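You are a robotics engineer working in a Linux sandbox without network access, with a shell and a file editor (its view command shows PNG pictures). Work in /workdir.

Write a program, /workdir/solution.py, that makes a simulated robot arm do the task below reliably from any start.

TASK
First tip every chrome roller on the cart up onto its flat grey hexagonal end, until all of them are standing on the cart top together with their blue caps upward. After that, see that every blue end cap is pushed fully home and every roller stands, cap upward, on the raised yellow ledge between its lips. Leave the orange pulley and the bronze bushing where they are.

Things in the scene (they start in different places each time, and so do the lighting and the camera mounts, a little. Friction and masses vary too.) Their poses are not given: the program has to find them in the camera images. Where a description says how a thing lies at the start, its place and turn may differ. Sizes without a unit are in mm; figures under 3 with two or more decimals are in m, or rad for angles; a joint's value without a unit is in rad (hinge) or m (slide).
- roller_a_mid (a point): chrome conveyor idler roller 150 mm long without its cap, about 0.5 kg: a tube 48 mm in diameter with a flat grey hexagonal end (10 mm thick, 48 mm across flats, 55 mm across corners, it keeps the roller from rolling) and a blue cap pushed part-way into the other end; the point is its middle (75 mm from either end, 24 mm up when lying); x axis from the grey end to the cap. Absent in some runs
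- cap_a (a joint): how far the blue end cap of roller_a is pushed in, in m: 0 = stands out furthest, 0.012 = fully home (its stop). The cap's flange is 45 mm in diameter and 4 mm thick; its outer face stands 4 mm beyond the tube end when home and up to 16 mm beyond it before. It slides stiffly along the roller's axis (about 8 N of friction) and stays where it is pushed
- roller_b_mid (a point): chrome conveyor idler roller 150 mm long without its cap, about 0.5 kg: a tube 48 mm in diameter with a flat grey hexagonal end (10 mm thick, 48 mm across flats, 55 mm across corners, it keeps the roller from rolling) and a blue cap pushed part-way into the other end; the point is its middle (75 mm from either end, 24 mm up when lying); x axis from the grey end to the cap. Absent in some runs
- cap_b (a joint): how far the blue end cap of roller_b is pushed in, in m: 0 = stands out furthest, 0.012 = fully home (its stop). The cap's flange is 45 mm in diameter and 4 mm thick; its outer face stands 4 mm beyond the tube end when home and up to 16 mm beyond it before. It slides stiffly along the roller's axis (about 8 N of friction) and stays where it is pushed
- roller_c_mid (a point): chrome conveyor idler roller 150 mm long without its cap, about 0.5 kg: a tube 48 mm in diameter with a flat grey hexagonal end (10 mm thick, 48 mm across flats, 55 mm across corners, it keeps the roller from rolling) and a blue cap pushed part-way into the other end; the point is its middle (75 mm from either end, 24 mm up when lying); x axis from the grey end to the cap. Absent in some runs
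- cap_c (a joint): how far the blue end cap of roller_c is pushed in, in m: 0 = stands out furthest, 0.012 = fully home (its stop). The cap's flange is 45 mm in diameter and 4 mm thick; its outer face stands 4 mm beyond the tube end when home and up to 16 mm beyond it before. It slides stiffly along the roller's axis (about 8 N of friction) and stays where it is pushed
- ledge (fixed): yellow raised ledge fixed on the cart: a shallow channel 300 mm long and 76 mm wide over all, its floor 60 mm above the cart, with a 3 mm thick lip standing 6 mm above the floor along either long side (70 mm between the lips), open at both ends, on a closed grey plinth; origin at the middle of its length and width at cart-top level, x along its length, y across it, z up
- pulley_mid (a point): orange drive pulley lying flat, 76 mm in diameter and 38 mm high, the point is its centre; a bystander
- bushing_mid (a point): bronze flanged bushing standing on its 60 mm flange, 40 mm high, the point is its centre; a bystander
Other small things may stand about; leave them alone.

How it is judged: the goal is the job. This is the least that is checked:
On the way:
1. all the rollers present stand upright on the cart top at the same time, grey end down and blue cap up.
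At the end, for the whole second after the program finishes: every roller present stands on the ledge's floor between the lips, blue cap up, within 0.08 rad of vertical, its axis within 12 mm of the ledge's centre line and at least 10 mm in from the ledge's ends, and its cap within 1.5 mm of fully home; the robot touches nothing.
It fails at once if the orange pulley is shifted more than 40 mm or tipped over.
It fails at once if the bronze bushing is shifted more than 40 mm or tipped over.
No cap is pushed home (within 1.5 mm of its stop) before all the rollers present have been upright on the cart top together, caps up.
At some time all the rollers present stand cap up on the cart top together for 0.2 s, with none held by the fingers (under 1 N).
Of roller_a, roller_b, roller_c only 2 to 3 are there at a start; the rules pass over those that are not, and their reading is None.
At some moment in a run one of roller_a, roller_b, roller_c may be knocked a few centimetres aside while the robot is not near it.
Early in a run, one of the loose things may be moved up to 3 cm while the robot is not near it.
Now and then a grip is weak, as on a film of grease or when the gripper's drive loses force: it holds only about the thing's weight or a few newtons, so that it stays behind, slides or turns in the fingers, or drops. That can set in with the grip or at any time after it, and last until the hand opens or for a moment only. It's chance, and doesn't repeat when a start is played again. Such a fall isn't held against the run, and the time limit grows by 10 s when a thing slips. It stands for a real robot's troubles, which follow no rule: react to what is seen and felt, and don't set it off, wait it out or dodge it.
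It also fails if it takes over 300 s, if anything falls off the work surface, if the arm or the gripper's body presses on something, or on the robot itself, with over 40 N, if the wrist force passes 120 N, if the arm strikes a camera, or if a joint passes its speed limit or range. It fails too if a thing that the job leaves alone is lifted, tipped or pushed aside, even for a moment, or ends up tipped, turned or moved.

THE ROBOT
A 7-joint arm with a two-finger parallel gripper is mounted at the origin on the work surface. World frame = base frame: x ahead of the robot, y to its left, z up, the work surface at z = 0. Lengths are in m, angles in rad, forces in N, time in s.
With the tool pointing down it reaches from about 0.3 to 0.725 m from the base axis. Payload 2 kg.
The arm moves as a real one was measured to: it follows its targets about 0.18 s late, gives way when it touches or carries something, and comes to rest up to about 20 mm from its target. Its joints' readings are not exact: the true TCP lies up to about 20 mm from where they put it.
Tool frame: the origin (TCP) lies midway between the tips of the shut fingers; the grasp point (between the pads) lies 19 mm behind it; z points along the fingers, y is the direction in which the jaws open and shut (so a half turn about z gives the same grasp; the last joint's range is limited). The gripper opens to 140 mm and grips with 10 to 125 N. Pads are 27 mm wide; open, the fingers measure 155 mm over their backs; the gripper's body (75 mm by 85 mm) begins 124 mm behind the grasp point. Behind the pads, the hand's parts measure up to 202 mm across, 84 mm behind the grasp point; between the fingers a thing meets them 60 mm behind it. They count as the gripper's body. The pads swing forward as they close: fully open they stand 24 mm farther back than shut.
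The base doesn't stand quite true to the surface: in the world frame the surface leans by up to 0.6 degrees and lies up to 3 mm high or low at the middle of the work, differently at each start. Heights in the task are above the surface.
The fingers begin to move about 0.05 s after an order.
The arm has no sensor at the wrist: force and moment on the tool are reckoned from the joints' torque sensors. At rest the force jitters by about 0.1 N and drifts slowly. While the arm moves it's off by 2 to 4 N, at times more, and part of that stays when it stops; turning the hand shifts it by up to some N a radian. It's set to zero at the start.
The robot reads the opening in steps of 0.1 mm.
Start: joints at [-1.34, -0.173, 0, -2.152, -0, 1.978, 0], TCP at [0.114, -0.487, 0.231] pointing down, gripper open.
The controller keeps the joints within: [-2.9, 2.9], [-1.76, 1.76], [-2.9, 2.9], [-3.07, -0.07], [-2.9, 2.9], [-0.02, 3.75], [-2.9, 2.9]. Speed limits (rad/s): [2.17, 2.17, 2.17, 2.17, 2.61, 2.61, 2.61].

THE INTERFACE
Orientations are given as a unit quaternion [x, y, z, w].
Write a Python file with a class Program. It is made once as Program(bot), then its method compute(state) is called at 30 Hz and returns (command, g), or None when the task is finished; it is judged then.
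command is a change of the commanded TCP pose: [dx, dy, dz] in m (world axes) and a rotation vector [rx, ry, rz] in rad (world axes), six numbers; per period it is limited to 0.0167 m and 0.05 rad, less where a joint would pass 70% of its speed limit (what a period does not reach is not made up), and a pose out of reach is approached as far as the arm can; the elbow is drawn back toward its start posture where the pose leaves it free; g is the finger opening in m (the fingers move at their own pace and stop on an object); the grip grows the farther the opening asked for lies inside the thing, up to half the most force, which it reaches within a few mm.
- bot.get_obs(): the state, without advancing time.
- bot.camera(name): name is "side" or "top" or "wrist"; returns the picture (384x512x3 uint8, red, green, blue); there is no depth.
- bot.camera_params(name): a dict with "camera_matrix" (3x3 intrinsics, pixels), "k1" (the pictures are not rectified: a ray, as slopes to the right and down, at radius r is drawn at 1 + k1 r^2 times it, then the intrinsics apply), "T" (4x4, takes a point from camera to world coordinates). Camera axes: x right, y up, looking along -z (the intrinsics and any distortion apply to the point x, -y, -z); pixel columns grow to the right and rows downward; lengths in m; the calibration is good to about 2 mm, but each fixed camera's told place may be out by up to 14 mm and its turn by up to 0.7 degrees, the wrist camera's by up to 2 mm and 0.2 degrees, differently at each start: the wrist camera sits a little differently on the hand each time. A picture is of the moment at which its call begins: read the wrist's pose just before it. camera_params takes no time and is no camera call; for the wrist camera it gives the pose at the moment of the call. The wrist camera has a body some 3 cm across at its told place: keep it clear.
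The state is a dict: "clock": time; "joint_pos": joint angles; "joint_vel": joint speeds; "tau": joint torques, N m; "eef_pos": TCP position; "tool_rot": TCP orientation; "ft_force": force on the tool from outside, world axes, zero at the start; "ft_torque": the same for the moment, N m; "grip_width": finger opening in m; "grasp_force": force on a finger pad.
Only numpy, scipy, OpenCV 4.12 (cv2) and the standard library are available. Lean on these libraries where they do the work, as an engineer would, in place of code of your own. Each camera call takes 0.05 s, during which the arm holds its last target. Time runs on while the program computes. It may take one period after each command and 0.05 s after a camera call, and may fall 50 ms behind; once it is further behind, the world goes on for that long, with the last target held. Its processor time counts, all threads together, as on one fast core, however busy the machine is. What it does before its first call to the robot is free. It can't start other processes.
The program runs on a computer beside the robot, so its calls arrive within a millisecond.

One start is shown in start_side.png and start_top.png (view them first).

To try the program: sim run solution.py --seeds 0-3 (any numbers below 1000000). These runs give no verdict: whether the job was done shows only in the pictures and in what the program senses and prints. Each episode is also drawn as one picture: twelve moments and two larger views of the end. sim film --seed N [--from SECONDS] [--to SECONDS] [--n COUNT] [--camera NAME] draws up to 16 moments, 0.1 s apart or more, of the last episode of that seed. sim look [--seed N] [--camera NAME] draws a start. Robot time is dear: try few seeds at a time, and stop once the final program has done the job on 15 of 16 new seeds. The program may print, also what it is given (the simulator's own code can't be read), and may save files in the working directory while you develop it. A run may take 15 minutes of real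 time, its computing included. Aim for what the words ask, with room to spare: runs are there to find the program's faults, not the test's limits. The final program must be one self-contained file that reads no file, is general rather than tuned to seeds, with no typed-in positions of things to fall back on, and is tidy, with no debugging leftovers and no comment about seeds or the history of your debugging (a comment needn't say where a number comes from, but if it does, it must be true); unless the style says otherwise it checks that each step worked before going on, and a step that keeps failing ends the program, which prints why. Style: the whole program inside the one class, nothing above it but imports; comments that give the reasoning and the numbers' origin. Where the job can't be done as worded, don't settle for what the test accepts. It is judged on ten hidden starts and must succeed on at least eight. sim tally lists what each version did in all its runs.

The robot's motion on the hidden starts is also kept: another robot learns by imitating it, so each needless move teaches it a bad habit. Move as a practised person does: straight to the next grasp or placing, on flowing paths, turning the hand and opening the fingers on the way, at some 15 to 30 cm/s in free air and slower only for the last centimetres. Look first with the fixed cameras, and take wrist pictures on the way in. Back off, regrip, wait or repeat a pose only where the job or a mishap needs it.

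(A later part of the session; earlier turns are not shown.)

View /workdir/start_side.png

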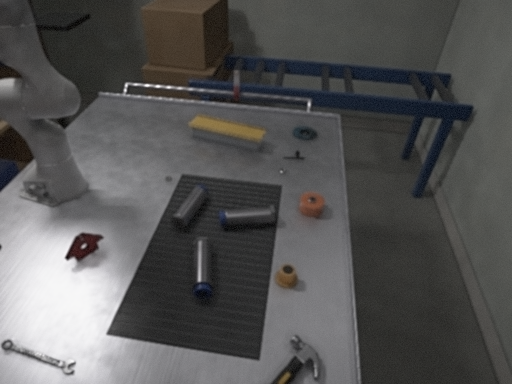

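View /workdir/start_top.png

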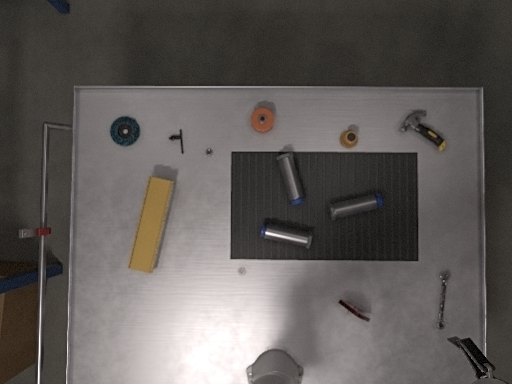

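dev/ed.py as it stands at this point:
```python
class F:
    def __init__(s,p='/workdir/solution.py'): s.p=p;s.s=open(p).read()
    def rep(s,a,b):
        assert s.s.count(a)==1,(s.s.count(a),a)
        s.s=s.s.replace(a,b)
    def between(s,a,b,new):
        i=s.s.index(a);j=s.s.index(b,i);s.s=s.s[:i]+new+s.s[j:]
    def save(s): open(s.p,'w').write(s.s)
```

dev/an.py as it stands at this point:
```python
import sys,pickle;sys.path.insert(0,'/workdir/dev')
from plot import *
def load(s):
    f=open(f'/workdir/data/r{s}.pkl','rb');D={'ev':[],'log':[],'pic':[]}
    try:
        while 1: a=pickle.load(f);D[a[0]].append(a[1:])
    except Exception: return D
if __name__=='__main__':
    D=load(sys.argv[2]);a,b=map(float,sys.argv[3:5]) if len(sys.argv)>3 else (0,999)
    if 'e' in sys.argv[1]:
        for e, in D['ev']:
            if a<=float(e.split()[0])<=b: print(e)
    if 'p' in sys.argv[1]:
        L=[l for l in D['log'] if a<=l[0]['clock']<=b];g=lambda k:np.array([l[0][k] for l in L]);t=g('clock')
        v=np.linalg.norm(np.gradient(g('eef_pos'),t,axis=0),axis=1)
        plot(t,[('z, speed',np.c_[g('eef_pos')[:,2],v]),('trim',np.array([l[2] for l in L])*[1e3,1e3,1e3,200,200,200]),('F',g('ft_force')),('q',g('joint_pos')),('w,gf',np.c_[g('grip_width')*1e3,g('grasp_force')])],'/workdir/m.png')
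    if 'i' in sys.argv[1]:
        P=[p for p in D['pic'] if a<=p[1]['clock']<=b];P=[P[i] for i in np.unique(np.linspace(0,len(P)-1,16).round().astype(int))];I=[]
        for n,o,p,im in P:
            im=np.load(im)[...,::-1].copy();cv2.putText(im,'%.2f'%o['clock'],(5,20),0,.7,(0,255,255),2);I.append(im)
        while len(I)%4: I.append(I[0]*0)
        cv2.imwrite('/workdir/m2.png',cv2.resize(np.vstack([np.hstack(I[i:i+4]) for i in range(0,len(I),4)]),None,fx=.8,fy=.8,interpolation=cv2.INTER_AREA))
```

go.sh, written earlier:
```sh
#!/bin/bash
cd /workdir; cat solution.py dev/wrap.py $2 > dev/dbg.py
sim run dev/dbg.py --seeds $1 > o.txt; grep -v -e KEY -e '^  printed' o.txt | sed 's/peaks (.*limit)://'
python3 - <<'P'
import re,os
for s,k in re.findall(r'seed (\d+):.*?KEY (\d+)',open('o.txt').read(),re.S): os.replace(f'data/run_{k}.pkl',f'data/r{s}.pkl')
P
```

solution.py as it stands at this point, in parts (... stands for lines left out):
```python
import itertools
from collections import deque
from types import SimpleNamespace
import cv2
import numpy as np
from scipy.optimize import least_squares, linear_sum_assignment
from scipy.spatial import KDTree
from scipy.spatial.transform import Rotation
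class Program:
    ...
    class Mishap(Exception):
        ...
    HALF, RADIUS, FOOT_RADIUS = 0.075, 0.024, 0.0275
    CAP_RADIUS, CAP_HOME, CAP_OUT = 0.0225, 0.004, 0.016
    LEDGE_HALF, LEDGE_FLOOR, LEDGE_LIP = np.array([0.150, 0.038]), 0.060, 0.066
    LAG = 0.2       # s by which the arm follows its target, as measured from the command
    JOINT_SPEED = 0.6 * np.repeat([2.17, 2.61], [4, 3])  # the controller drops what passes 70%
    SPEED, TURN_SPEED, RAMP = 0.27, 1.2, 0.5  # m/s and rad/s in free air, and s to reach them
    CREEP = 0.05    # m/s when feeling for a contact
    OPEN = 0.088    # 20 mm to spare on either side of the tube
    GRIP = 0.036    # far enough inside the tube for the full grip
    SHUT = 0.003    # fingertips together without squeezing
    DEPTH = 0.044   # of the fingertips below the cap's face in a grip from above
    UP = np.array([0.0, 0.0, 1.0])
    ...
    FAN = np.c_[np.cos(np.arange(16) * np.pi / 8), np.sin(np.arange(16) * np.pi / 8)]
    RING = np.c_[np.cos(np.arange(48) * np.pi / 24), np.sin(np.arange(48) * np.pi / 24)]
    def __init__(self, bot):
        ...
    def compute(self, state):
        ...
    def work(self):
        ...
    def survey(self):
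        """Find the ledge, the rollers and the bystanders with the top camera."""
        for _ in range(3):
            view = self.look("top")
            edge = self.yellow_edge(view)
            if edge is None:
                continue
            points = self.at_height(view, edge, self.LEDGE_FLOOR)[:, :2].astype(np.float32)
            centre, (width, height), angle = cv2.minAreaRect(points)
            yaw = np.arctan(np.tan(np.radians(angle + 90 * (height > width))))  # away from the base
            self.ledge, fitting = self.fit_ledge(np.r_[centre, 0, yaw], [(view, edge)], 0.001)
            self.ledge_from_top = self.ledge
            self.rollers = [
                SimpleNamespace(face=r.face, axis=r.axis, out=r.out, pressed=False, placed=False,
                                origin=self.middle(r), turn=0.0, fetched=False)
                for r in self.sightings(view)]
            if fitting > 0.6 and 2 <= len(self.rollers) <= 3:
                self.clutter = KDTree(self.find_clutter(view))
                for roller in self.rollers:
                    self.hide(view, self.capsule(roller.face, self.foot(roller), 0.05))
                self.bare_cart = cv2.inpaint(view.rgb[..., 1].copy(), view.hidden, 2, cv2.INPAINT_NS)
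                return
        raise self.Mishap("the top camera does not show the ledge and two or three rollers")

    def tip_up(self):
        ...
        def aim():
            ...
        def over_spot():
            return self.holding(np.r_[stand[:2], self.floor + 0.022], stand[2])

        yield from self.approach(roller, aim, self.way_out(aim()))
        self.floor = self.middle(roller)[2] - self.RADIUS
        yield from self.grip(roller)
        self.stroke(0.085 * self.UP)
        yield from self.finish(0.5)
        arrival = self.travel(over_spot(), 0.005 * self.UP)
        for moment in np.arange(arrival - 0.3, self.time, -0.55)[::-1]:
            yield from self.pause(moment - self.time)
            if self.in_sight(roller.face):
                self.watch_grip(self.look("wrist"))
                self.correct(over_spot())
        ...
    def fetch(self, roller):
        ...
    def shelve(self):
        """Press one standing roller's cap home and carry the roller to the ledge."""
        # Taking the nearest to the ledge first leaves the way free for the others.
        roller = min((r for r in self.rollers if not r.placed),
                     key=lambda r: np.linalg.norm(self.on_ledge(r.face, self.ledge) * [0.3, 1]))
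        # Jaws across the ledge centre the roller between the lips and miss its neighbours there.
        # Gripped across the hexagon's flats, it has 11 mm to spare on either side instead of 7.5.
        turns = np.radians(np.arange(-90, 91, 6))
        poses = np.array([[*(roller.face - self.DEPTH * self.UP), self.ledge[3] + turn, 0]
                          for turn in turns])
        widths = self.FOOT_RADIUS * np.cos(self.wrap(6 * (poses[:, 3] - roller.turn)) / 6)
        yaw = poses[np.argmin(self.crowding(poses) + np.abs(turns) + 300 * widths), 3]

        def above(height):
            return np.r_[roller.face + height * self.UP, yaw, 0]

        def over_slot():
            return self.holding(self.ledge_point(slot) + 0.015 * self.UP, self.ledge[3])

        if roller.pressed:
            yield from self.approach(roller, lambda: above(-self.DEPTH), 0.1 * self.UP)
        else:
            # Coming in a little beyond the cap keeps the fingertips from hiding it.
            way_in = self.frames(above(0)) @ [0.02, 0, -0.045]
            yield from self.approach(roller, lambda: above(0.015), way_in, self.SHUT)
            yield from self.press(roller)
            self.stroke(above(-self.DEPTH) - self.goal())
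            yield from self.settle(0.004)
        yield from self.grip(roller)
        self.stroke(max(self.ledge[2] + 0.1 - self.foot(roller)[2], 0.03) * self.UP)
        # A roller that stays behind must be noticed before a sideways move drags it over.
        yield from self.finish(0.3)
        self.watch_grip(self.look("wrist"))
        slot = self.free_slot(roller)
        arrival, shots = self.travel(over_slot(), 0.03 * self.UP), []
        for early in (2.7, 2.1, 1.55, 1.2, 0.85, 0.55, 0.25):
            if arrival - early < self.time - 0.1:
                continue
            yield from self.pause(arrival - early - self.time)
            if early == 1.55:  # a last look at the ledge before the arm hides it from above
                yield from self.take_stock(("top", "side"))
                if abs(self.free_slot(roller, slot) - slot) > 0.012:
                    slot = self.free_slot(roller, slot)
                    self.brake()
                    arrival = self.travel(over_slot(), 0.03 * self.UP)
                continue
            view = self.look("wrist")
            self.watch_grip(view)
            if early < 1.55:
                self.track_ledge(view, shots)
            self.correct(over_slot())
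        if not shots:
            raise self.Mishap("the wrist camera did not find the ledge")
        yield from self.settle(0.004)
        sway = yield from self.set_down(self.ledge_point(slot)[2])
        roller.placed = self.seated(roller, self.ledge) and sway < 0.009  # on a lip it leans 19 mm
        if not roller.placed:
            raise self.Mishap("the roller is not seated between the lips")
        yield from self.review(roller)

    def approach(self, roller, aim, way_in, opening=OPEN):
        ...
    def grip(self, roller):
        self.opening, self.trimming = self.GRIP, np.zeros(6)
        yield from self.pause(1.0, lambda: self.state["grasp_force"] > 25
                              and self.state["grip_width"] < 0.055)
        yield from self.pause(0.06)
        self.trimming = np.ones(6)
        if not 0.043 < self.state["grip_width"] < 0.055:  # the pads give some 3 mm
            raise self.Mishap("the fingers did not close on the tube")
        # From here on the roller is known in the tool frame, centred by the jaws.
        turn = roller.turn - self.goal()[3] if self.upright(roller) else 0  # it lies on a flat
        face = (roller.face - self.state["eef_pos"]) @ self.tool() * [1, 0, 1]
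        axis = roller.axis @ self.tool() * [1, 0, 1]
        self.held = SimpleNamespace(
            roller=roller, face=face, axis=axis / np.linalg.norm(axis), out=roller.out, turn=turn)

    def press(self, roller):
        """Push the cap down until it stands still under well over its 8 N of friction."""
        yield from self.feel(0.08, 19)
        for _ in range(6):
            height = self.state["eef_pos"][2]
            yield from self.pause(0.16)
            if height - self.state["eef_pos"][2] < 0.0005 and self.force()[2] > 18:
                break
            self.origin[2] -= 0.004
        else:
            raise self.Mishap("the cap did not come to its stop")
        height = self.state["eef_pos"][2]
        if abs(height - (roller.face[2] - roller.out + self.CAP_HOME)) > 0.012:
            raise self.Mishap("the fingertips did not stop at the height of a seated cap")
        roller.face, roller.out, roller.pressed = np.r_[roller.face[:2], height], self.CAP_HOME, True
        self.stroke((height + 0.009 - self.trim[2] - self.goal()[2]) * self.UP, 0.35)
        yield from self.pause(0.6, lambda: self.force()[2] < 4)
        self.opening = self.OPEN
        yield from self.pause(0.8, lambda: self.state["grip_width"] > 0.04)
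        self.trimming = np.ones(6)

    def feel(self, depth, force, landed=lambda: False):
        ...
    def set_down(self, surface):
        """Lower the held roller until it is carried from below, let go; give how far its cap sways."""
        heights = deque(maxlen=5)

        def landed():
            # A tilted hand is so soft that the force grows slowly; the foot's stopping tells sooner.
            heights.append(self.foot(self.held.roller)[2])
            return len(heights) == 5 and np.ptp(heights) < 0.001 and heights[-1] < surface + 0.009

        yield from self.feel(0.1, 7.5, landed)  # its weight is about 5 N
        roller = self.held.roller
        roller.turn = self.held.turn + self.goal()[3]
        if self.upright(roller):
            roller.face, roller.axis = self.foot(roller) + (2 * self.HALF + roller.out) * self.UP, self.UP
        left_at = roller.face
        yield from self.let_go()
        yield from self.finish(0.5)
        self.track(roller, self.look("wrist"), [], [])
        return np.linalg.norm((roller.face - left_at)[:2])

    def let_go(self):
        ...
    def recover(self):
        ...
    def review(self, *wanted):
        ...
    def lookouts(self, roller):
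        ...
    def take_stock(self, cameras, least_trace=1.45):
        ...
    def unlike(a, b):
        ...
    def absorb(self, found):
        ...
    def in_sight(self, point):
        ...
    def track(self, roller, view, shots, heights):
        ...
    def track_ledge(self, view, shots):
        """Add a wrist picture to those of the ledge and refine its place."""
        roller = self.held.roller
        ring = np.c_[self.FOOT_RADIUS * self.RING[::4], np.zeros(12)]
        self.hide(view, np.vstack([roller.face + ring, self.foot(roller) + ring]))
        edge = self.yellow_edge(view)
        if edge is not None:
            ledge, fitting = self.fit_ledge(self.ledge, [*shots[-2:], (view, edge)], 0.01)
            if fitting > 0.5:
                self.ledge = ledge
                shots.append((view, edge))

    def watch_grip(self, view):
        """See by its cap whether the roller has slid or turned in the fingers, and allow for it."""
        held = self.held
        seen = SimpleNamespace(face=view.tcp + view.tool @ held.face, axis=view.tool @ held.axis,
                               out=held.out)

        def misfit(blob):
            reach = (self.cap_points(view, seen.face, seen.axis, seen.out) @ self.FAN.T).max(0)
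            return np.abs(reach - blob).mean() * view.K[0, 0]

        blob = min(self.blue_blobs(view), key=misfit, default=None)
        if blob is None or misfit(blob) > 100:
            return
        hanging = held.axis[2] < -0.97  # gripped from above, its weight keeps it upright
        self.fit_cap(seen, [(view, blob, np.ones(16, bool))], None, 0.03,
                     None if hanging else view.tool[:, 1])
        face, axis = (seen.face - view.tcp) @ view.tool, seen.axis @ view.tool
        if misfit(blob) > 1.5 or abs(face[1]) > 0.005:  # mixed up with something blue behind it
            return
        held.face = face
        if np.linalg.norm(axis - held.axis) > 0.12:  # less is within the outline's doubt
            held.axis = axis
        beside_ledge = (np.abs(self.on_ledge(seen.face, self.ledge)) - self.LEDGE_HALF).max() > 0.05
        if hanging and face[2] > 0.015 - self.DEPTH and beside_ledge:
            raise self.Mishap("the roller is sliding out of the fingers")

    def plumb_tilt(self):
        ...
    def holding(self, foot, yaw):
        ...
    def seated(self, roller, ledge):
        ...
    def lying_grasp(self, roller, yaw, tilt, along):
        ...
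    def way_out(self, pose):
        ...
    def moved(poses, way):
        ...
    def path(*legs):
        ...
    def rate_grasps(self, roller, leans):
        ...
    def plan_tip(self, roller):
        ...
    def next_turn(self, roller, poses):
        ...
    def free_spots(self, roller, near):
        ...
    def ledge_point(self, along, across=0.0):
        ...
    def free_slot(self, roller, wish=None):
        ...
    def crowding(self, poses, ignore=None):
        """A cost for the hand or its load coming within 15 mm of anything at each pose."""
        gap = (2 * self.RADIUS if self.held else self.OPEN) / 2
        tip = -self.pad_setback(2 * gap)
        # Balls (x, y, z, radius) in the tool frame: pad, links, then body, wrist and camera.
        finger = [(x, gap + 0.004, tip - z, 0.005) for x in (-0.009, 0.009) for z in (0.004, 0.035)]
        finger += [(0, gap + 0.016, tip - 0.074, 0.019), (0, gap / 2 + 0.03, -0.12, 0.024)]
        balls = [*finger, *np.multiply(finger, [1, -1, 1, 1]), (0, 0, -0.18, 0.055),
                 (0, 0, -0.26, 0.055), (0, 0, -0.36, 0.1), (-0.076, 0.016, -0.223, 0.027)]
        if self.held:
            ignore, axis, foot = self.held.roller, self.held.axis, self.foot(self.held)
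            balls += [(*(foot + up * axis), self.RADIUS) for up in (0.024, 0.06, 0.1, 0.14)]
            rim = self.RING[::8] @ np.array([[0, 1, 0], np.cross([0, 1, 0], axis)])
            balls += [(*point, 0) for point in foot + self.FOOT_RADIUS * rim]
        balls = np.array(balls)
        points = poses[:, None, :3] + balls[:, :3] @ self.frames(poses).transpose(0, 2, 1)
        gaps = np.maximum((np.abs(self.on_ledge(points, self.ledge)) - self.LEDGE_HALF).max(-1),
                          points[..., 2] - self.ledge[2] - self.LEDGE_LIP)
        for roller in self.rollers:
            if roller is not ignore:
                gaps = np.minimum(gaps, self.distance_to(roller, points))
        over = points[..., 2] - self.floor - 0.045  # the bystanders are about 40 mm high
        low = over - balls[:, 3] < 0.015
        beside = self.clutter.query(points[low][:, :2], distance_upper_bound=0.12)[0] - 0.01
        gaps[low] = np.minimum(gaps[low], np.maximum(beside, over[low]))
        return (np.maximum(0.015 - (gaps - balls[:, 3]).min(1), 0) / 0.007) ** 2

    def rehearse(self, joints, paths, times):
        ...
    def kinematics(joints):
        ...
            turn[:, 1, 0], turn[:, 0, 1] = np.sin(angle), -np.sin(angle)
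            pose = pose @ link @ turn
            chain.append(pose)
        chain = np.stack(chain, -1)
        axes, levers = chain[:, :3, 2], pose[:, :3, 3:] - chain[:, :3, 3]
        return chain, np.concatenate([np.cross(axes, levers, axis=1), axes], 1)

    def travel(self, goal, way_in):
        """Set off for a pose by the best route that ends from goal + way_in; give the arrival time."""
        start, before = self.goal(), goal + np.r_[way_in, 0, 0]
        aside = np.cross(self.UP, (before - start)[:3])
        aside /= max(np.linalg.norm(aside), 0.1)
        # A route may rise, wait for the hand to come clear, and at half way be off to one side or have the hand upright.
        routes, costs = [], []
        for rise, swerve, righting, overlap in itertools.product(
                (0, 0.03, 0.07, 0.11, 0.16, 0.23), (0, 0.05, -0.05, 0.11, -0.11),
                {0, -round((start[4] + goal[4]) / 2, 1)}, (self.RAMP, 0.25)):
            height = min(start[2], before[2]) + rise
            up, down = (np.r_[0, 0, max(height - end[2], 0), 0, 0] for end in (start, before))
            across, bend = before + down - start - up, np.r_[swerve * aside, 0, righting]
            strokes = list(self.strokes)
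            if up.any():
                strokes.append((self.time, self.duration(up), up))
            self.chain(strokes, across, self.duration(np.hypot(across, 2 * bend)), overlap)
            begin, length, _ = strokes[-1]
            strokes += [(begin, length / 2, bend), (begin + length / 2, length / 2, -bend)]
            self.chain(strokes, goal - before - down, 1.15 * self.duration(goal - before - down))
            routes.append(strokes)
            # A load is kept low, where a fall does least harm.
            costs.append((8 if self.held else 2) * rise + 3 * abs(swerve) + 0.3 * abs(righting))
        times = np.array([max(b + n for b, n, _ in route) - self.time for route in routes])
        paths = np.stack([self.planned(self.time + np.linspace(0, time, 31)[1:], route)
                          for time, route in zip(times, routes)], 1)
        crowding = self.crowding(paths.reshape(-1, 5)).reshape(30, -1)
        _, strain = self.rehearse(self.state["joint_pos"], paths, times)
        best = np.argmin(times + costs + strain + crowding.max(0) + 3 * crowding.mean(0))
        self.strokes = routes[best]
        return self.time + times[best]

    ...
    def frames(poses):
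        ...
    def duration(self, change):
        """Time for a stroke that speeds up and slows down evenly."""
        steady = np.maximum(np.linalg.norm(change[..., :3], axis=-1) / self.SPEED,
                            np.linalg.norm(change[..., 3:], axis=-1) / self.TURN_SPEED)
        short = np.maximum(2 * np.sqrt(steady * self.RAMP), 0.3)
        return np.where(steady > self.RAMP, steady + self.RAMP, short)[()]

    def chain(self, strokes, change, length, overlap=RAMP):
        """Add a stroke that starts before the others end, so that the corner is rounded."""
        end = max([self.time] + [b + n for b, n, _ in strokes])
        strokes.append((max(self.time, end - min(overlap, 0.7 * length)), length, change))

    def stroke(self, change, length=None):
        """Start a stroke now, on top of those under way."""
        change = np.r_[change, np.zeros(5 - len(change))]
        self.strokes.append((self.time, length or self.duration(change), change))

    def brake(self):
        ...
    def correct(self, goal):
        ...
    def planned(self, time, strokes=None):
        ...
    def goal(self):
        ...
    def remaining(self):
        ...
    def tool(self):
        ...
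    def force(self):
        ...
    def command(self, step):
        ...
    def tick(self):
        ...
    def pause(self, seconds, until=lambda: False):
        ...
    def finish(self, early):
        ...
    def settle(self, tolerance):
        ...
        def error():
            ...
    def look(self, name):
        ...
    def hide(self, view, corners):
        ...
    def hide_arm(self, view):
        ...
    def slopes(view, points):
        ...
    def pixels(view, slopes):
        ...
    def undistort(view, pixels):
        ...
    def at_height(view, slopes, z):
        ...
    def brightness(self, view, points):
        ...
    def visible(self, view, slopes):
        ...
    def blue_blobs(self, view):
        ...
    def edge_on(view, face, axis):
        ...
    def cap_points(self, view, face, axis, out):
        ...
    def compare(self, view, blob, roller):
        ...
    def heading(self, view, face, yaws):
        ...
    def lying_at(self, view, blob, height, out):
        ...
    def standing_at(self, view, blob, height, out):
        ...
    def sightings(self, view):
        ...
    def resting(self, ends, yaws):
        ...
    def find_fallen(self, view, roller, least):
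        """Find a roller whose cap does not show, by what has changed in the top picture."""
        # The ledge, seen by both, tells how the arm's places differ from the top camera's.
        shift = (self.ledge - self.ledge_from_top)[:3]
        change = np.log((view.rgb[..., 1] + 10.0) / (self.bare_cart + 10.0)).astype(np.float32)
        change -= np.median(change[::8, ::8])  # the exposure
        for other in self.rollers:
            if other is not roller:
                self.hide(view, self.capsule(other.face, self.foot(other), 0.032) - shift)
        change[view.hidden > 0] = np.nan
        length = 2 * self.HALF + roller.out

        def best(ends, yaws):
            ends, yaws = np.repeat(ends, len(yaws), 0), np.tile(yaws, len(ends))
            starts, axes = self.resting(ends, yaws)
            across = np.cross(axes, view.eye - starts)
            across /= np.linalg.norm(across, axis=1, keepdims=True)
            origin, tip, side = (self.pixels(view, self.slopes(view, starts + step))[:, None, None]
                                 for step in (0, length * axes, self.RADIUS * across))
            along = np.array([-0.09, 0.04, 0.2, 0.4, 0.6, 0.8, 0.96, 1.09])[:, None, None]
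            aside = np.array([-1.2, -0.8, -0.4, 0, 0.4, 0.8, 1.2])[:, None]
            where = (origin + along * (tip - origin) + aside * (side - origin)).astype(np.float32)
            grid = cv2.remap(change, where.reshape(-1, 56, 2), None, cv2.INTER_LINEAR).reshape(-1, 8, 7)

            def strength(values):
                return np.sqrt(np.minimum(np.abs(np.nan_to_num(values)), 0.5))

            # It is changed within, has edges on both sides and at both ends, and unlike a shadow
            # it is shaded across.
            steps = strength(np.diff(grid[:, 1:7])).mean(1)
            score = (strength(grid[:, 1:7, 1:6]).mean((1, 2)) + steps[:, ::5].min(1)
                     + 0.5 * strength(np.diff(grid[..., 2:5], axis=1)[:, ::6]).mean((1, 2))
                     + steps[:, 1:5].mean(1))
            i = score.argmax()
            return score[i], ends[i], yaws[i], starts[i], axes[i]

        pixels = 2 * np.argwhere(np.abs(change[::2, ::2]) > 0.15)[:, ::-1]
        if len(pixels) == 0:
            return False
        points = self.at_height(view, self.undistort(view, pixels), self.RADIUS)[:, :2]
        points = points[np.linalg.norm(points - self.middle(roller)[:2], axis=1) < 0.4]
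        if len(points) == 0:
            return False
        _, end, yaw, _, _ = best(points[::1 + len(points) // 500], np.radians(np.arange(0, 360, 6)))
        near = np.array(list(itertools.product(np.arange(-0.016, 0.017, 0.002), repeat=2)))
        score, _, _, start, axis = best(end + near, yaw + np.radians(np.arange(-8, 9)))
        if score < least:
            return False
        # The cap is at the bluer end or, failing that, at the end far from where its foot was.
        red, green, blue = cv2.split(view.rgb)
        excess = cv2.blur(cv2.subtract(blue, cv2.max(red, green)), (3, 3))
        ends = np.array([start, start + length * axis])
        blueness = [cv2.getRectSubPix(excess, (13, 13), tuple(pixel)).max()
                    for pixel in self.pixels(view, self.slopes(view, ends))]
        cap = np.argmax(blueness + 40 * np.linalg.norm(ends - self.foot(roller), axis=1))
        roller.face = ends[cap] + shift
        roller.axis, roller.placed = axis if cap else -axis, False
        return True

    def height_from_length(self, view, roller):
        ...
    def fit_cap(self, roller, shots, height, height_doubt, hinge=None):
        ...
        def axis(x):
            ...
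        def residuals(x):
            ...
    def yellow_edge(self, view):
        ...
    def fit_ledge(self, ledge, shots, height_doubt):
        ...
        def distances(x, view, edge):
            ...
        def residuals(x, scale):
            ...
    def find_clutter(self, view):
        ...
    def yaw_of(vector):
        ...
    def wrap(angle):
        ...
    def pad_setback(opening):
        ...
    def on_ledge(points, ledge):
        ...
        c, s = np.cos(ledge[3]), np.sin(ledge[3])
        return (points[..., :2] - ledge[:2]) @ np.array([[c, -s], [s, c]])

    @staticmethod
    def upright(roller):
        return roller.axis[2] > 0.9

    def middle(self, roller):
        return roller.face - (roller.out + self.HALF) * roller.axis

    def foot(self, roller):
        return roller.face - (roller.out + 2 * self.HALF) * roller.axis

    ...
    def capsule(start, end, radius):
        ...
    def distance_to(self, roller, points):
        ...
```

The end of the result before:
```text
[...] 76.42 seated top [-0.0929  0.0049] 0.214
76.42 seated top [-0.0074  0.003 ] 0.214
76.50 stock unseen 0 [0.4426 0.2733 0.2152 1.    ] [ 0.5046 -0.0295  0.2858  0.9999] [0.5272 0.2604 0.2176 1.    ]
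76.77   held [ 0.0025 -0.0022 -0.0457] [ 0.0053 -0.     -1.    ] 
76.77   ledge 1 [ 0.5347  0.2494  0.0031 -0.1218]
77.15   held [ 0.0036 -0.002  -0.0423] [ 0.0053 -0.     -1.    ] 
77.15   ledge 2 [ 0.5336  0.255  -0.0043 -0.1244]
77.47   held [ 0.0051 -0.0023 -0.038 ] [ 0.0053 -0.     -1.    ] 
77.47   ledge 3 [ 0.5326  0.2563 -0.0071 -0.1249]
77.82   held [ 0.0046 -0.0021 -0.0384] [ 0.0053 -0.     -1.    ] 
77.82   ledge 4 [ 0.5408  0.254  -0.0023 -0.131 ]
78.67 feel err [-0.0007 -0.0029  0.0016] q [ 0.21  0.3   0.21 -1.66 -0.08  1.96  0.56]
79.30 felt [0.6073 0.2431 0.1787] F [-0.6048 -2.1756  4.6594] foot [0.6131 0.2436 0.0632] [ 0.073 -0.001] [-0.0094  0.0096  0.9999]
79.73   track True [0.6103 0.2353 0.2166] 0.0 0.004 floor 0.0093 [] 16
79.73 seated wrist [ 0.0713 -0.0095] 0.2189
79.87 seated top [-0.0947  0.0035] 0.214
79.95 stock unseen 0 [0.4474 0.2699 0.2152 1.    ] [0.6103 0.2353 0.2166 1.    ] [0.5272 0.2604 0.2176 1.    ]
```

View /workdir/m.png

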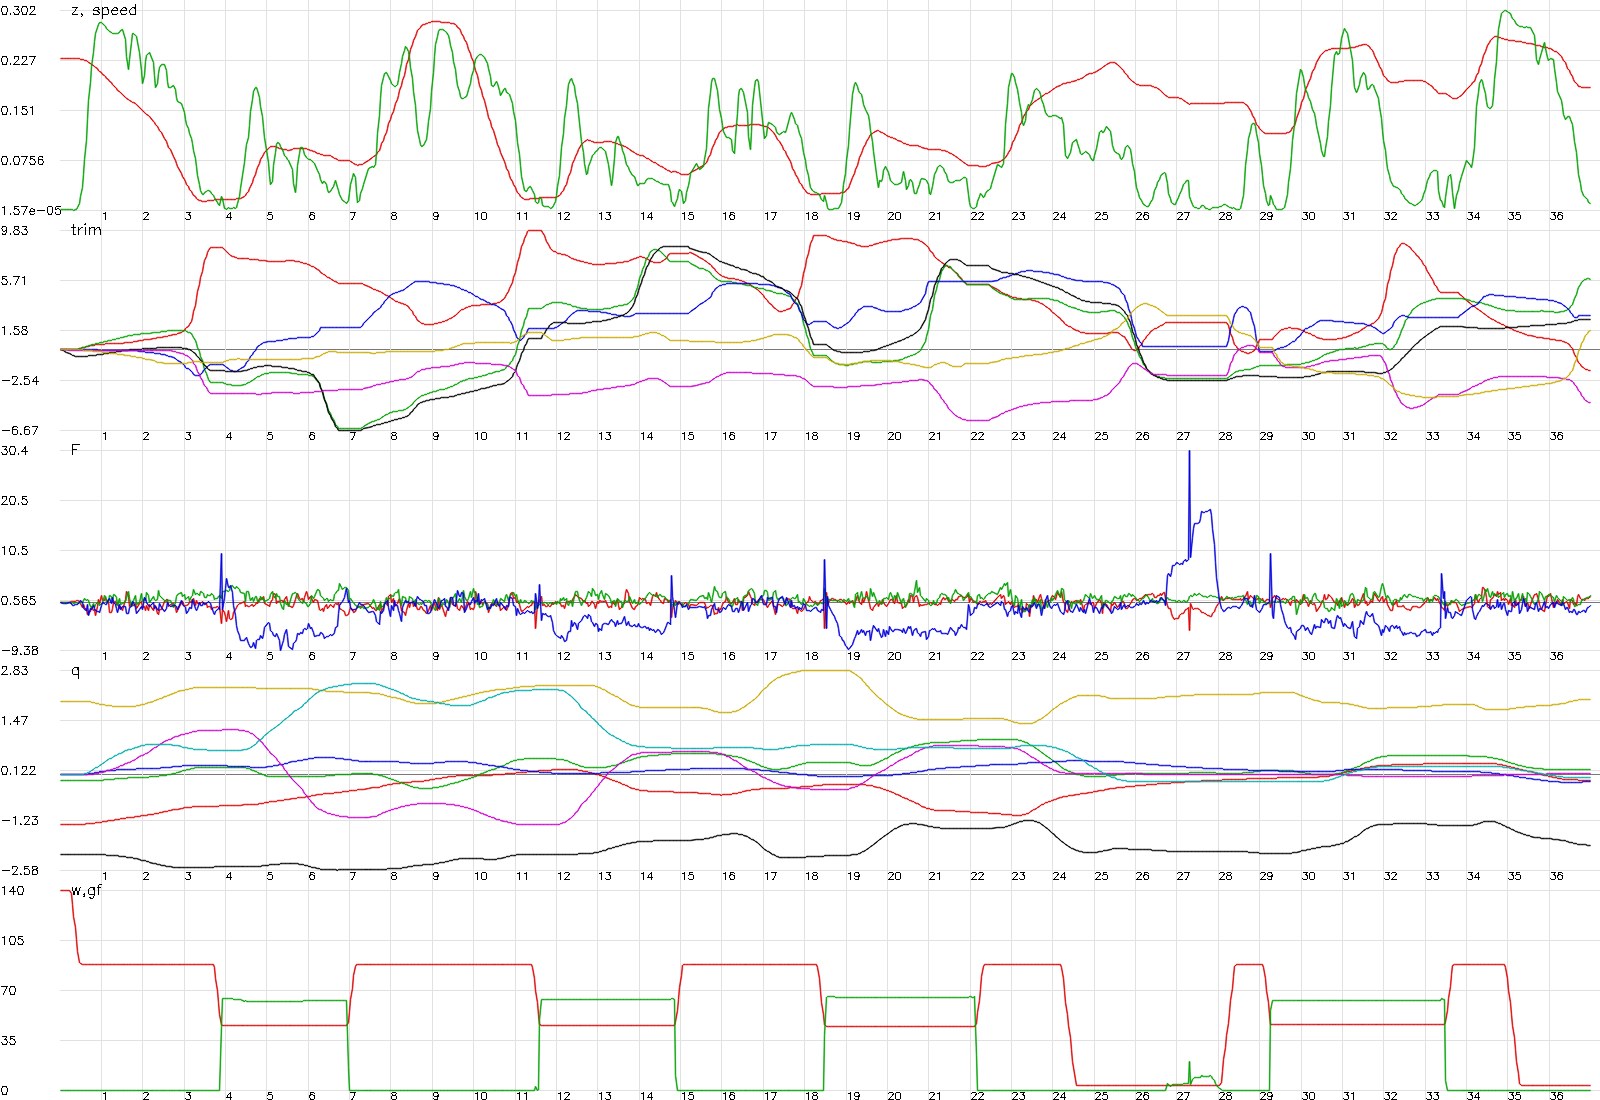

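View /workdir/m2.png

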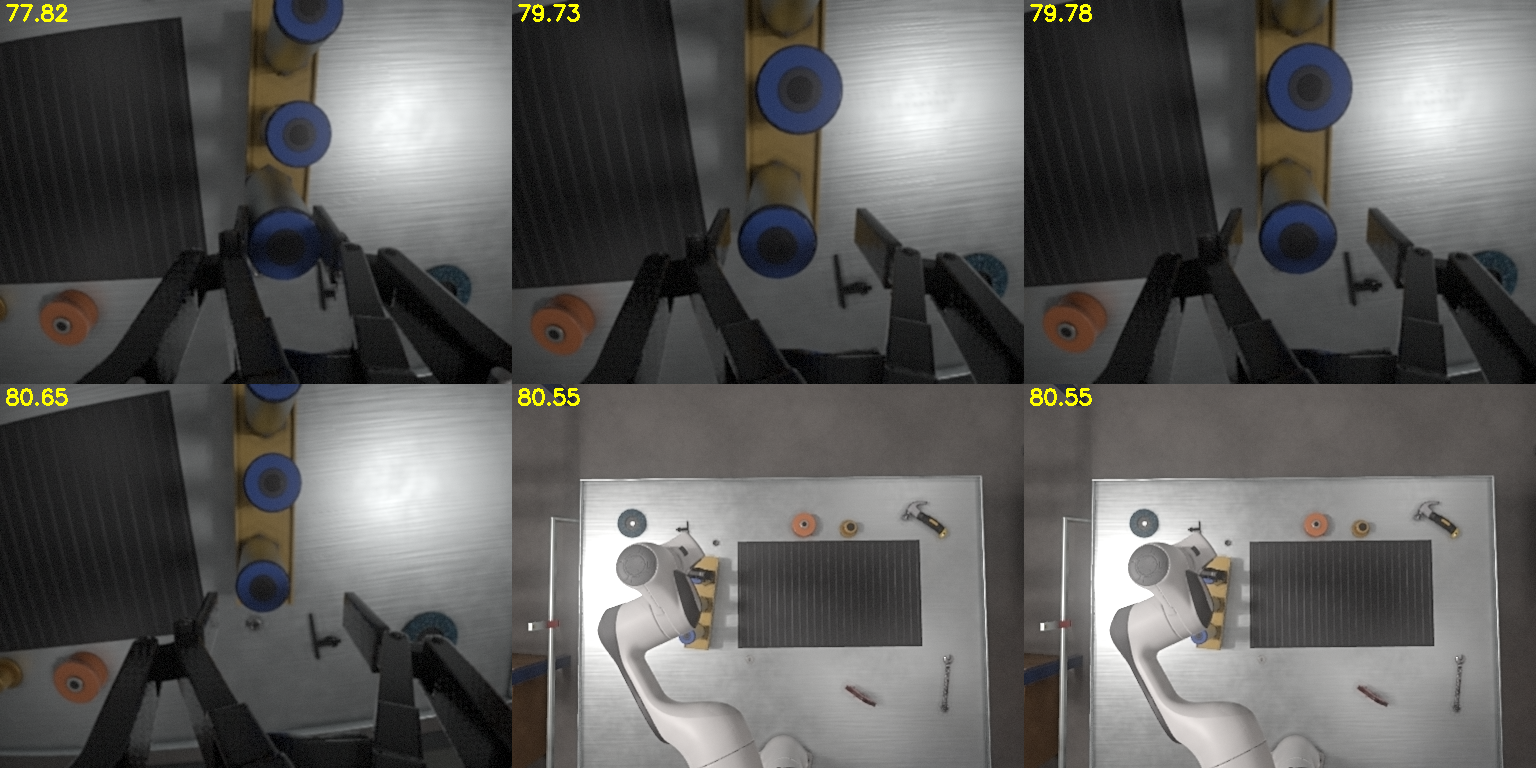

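```bash
cd /workdir; python3 - <<'E'
import sys;sys.path.insert(0,'dev')
from ed import F
f=F()
f.between("    def travel(self","    # ------",'''    def routes(self, goal, way_in):
        """Lists of strokes that end from goal + way_in at the goal: (cost, time, strokes).

        They differ in how high they rise, how much they round the first and last corner, and
        whether at half way they are off to one side or have the hand upright.
        """
        start, before = self.goal(), goal + np.r_[way_in, 0, 0]
        aside = np.cross(self.UP, (before - start)[:3])
        aside /= max(np.linalg.norm(aside), 0.1)
        for rise, swerve, righting in itertools.product(
                (0, 0.03, 0.06, 0.09, 0.12, 0.16, 0.23), (0, 0.05, -0.05, 0.11, -0.11),
                {0, -round((start[4] + goal[4]) / 2, 1)}):
            height = min(start[2], before[2]) + rise
            up, down = (np.r_[0, 0, max(height - end[2], 0), 0, 0] for end in (start, before))
            across, last = before + down - start - up, goal - before - down
            bend = np.r_[swerve * aside, 0, righting]
            up_time, across_time, last_time = self.duration(
                np.array([up, np.hypot(across, 2 * bend), 1.3 * last]))
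            clear = self.time + max(self.remaining(), up_time * up.any())
            # A load is kept low, where a fall does least harm.
            detour = (8 if self.held else 3) * rise + 3 * abs(swerve) + 0.3 * abs(righting)
            for first_overlap, last_overlap in itertools.product((self.RAMP, 0.25), repeat=2):
                leave = max(self.time, clear - first_overlap)
                enter = max(leave, leave + across_time - min(last_overlap, 0.7 * last_time))
                time = enter + last_time - self.time
                yield time + detour, time, [
                    *self.strokes, (self.time, up_time, up), (leave, across_time, across),
                    (leave, across_time / 2, bend), (leave + across_time / 2, across_time / 2, -bend),
                    (enter, last_time, last)]

    def travel(self, goal, way_in):
        """Set off for a pose by the cheapest clear route; give the time of arrival."""
        routes = sorted(self.routes(goal, way_in), key=lambda route: route[0])
        best, arrival, chosen = np.inf, None, None
        for first in range(0, len(routes), 35):
            costs, times, batch = zip(*routes[first:first + 35])
            paths = np.stack([self.planned(self.time + np.linspace(0, time, 31)[1:], strokes)
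                              for time, strokes in zip(times, batch)], 1)
            crowding = self.crowding(paths.reshape(-1, 5)).reshape(30, -1)
            _, strain = self.rehearse(self.state["joint_pos"], paths, np.array(times))
            totals = costs + strain + crowding.max(0) + 3 * crowding.mean(0)
            i = totals.argmin()
            if totals[i] < best:
                best, arrival, chosen = totals[i], self.time + times[i], batch[i]
            if best < costs[-1] + min(strain.min(), 1):  # no dearer route is likely to do better
                break
        self.strokes = chosen
        return arrival

''')
f.between("    def chain(self","    def stroke(self","")
f.rep('''        held.face = face
''','''        if hanging:
            # Shade on the cap upsets its size but not its direction. The first picture, taken at
            # the grip, tells where it is across the pads; after that it can only slide down.
            ray = face - (view.eye - view.tcp) @ view.tool
            known = 0 if held.watched else 2
            face += ray * (held.face - face)[known] / ray[known]
        held.face, held.watched = face, True
''')
f.rep("out=roller.out, turn=turn)","out=roller.out, turn=turn,\n            watched=False)")
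f.rep("        self.stroke(max(self.ledge[2] + 0.1","        self.watch_grip(self.look(\"wrist\"))\n        self.stroke(max(self.ledge[2] + 0.1")
f.rep("        roller.face, roller.out, roller.pressed = np.r_[roller.face[:2], height], self.CAP_HOME, True\n",
"        roller.face[2], roller.out, roller.pressed = height, self.CAP_HOME, True\n        self.floor = self.foot(roller)[2]\n")
f.between("        roller = self.held.roller\n        ring = np.c_","        edge = self.yellow_edge",'''        ring = np.c_[self.FOOT_RADIUS * self.RING[::4], np.zeros(12)]
        for roller in self.rollers:
            self.hide(view, np.vstack([roller.face + ring, self.foot(roller) + ring]))
''')
f.rep('''        left_at = roller.face
        yield from self.let_go()
        yield from self.finish(0.5)
        self.track(roller, self.look("wrist"), [], [])
        return np.linalg.norm((roller.face - left_at)[:2])
''','''        left_at = roller.face.copy()
        yield from self.let_go()
        for early in (0.5, 0.15, -0.3):  # only one that is still rocking needs a second look
            yield from self.finish(early)
            self.track(roller, self.look("wrist"), [], [])
            sway = abs((roller.face - left_at) @ self.tool()[:, 1])
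            if sway < 0.007:
                break
        return sway
''')
f.rep("self.ledge_point(slot) + 0.015 * self.UP","self.ledge_point(slot) + 0.018 * self.UP")
f.rep('''        # The ledge, seen by both, tells how the arm's places differ from the top camera's.
        shift = (self.ledge - self.ledge_from_top)[:3]
''','''        shift = self.top_to_arm()
''')
f.rep("    def middle(self",'''    def top_to_arm(self):
        """How places as the arm reads them differ from the top camera's: both know the ledge."""
        return np.r_[(self.ledge - self.ledge_from_top)[:2], self.floor]

    def middle(self''')
f.rep("        beside = self.clutter.query(points[low][:, :2], distance_upper_bound=0.12)[0] - 0.01\n        gaps[low] = np.minimum(gaps[low], np.maximum(beside, over[low]))",
"        beside, _ = self.clutter.query((points[low] - self.top_to_arm())[:, :2],\n                                       distance_upper_bound=0.12)\n        gaps[low] = np.minimum(gaps[low], np.maximum(beside - 0.01, over[low]))")
f.save()
E
cat > dev/sum.py <<'E'
from an import *
import re
for s in sys.argv[1:]:
    D=load(s);E=[e for e, in D['ev']];L=D['log']
    num=lambda x:[float(v) for v in re.findall(r'-?\d+\.?\d*(?:e-?\d+)?',x)]
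    print('seed',s,'|q3|max %.2f'%max(abs(l[0]['joint_pos'][2]) for l in L),'trim %.3f'%max(np.abs(l[2][:3]).max() for l in L))
    T=[num(e) for e in E if ' travel' in e];print('  zmax',[t[7] for t in T],'\n  crowd',[t[8] for t in T],'strain',max(t[9] for t in T),'cpu',max(t[10] for t in T))
    n=0;N=[];lz=0
    for e in E:
        if ' travel' in e: n=0
        if 'track True' in e: n+=1
        if 'gripped' in e: N.append(n)
        if ' ledge' in e: lz=num(e)[4]
        if 'felt' in e and 'foot' in e and num(e)[9]>.04: print('  placed',num(e)[10:12],'touch-visual %.4f'%(num(e)[9]-.06-lz),end='')
        if 'seated wrist' in e: print('  ',e)
    print('  shots',N,'top',[num(e)[1:3] for e in E if 'seated top' in e][-3:])
E
time dev/go.sh 7-10; python3 dev/sum.py 7 8 9 10
```

```text
seed 7: ran (62.18 s, 0.17 s of it while the program computed)
   {'wrist_N': 22.6, 'joint_speed': 0.62}
    Done: 3 rollers stand on the ledge with their caps home
seed 8: ran (62.08 s)
   {'wrist_N': 24.04, 'joint_speed': 0.59}
    Done: 3 rollers stand on the ledge with their caps home
seed 9: ran (113.8 s, 1.63 s of it while the program computed)
   {'wrist_N': 23.44, 'joint_speed': 0.67}
    53.9 fallen? True
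    59.9 s: the hand ran into something; trying again
    61.1 fallen? False
    61.1 lookout
    64.4 fallen? True
    64.4 lookout
    67.0 lookout
    70.8 fallen? True
    70.8 s: a roller cannot be found; trying again
    72.1 fallen? True
    72.1 lookout
    74.8 fallen? True
    74.8 lookout
    77.4 lookout
    81.2 fallen? True
    81.2 s: a roller cannot be found; trying again
    82.5 fallen? True
    82.5 lookout
    85.2 fallen? True
    85.2 lookout
    87.7 lookout
    91.6 fallen? True
    91.6 s: a roller cannot be found; trying again
    92.9 fallen? True
    92.9 lookout
    95.5 fallen? True
    95.5 lookout
    98.1 lookout
    101.9 fallen? True
    101.9 s: a roller cannot be found; trying again
    103.2 fallen? True
    103.2 lookout
    105.9 fallen? True
    105.9 lookout
    108.4 lookout
    112.3 fallen? True
    112.3 s: a roller cannot be found; trying again
seed 10: ran (71.05 s, 0.23 s of it while the program computed)
   {'wrist_N': 24.24, 'joint_speed': 0.63}
    4.5 s: the roller slipped out of the fingers; trying again
    5.9 lookout
    16.3 fallen? False
    Done: 3 rollers stand on the ledge with their caps home
seed 7 drawn, picture: /workdir/pics/film_30_7.png
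seed 8 drawn, picture: /workdir/pics/film_30_8.png
seed 9 drawn, picture: /workdir/pics/film_30_9.png
seed 10 drawn, picture: /workdir/pics/film_30_10.png
4 run
seed 7 |q3|max 0.76 trim 0.009
  zmax [0.229, 0.103, 0.186, 0.103, 0.183, 0.128, 0.23, 0.217, 0.266, 0.223, 0.263, 0.224] 
  crowd [0.0, 0.0, 0.0, 0.0, 0.0, 0.0, 0.0, 0.2, 0.0, 0.2, 0.0, 0.2] strain 17.6 cpu 0.103
  placed [0.0459, -0.0029] touch-visual 0.0045   33.81 seated wrist [0.0476 0.0002] 0.2138
  placed [-0.0231, 0.0006] touch-visual 0.0045   46.56 seated wrist [-0.0201  0.0004] 0.2139
  placed [-0.0912, 0.0026] touch-visual 0.0028   59.91 seated wrist [-0.0909  0.0001] 0.2135
  shots [5, 5, 4, 6, 5, 5] top [[0.0524, 0.0005], [-0.0165, -0.0007], [0.0527, 0.0006]]
seed 8 |q3|max 0.58 trim 0.010
  zmax [0.229, 0.092, 0.213, 0.104, 0.123, 0.107, 0.222, 0.218, 0.259, 0.225, 0.259, 0.225] 
  crowd [0.0, 0.0, 0.0, 0.0, 0.0, 0.0, 0.0, 0.2, 0.0, 0.2, 0.0, 0.2] strain 1.0 cpu 0.046
  placed [0.0709, -0.0009] touch-visual -0.0013   34.15 seated wrist [ 0.0726 -0.0011] 0.208
  placed [-0.009, 0.0012] touch-visual -0.0013   46.52 seated wrist [-0.0065 -0.0031] 0.2079
  placed [-0.0932, 0.0032] touch-visual -0.0012   59.82 seated wrist [-0.0926  0.0024] 0.2083
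  shots [5, 5, 4, 5, 4, 4] top [[0.0816, -0.0004], [-0.0012, -0.0016], [0.0818, -0.0003]]
seed 9 |q3|max 0.65 trim 0.011
  zmax [0.229, 0.097, 0.213, 0.098, 0.158, 0.172, 0.222, 0.219, 0.258, 0.222, 0.259, 0.22, 0.254, 0.3, 0.3, 0.3, 0.313, 0.3, 0.3, 0.313, 0.3, 0.3, 0.313, 0.3, 0.3, 0.313, 0.3, 0.3] 
  crowd [0.0, 0.0, 0.0, 0.0, 0.1, 0.6, 0.9, 0.2, 0.0, 0.2, 0.0, 0.2, 0.0, 0.1, 0.0, 0.0, 0.0, 0.0, 0.0, 0.0, 0.0, 0.0, 0.0, 0.0, 0.0, 0.0, 0.0, 0.0] strain 4.2 cpu 0.125
  placed [0.0667, 0.0013] touch-visual 0.0006   33.45 seated wrist [0.073 0.003] 0.199
  placed [-0.0095, 0.0031] touch-visual 0.0004   45.08 seated wrist [-0.0059  0.0034] 0.1987
  placed [-0.0943, 0.0021] touch-visual 0.0050   56.89 seated wrist [-0.0884  0.0004] 0.197
  shots [6, 6, 3, 3, 4, 4] top [[-0.0077, 0.0016], [-0.005, -0.0003], [-0.0911, 0.0007]]
seed 10 |q3|max 0.92 trim 0.008
  zmax [0.229, 0.125, 0.3, 0.3, 0.106, 0.174, 0.122, 0.214, 0.108, 0.224, 0.219, 0.266, 0.224, 0.262, 0.225] 
  crowd [0.0, 0.0, 0.0, 0.0, 0.0, 0.2, 0.0, 0.0, 0.0, 0.0, 0.2, 0.0, 0.2, 0.0, 0.2] strain 19.5 cpu 0.111
  placed [0.0713, -0.0005] touch-visual 0.0050   41.82 seated wrist [ 0.0687 -0.0004] 0.2119
  placed [-0.0117, 0.0029] touch-visual 0.0038   55.15 seated wrist [-0.0102  0.0023] 0.2117
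  placed [-0.0916, 0.0022] touch-visual 0.0008   68.78 seated wrist [-0.0901  0.0019] 0.2089
  shots [4, 3, 5, 2, 5, 6, 4] top [[-0.0042, 0.0012], [0.0811, 0.0001], [-0.005, -0.0]]

real	3m45.344s
user	0m0.054s
sys	0m0.021s
```

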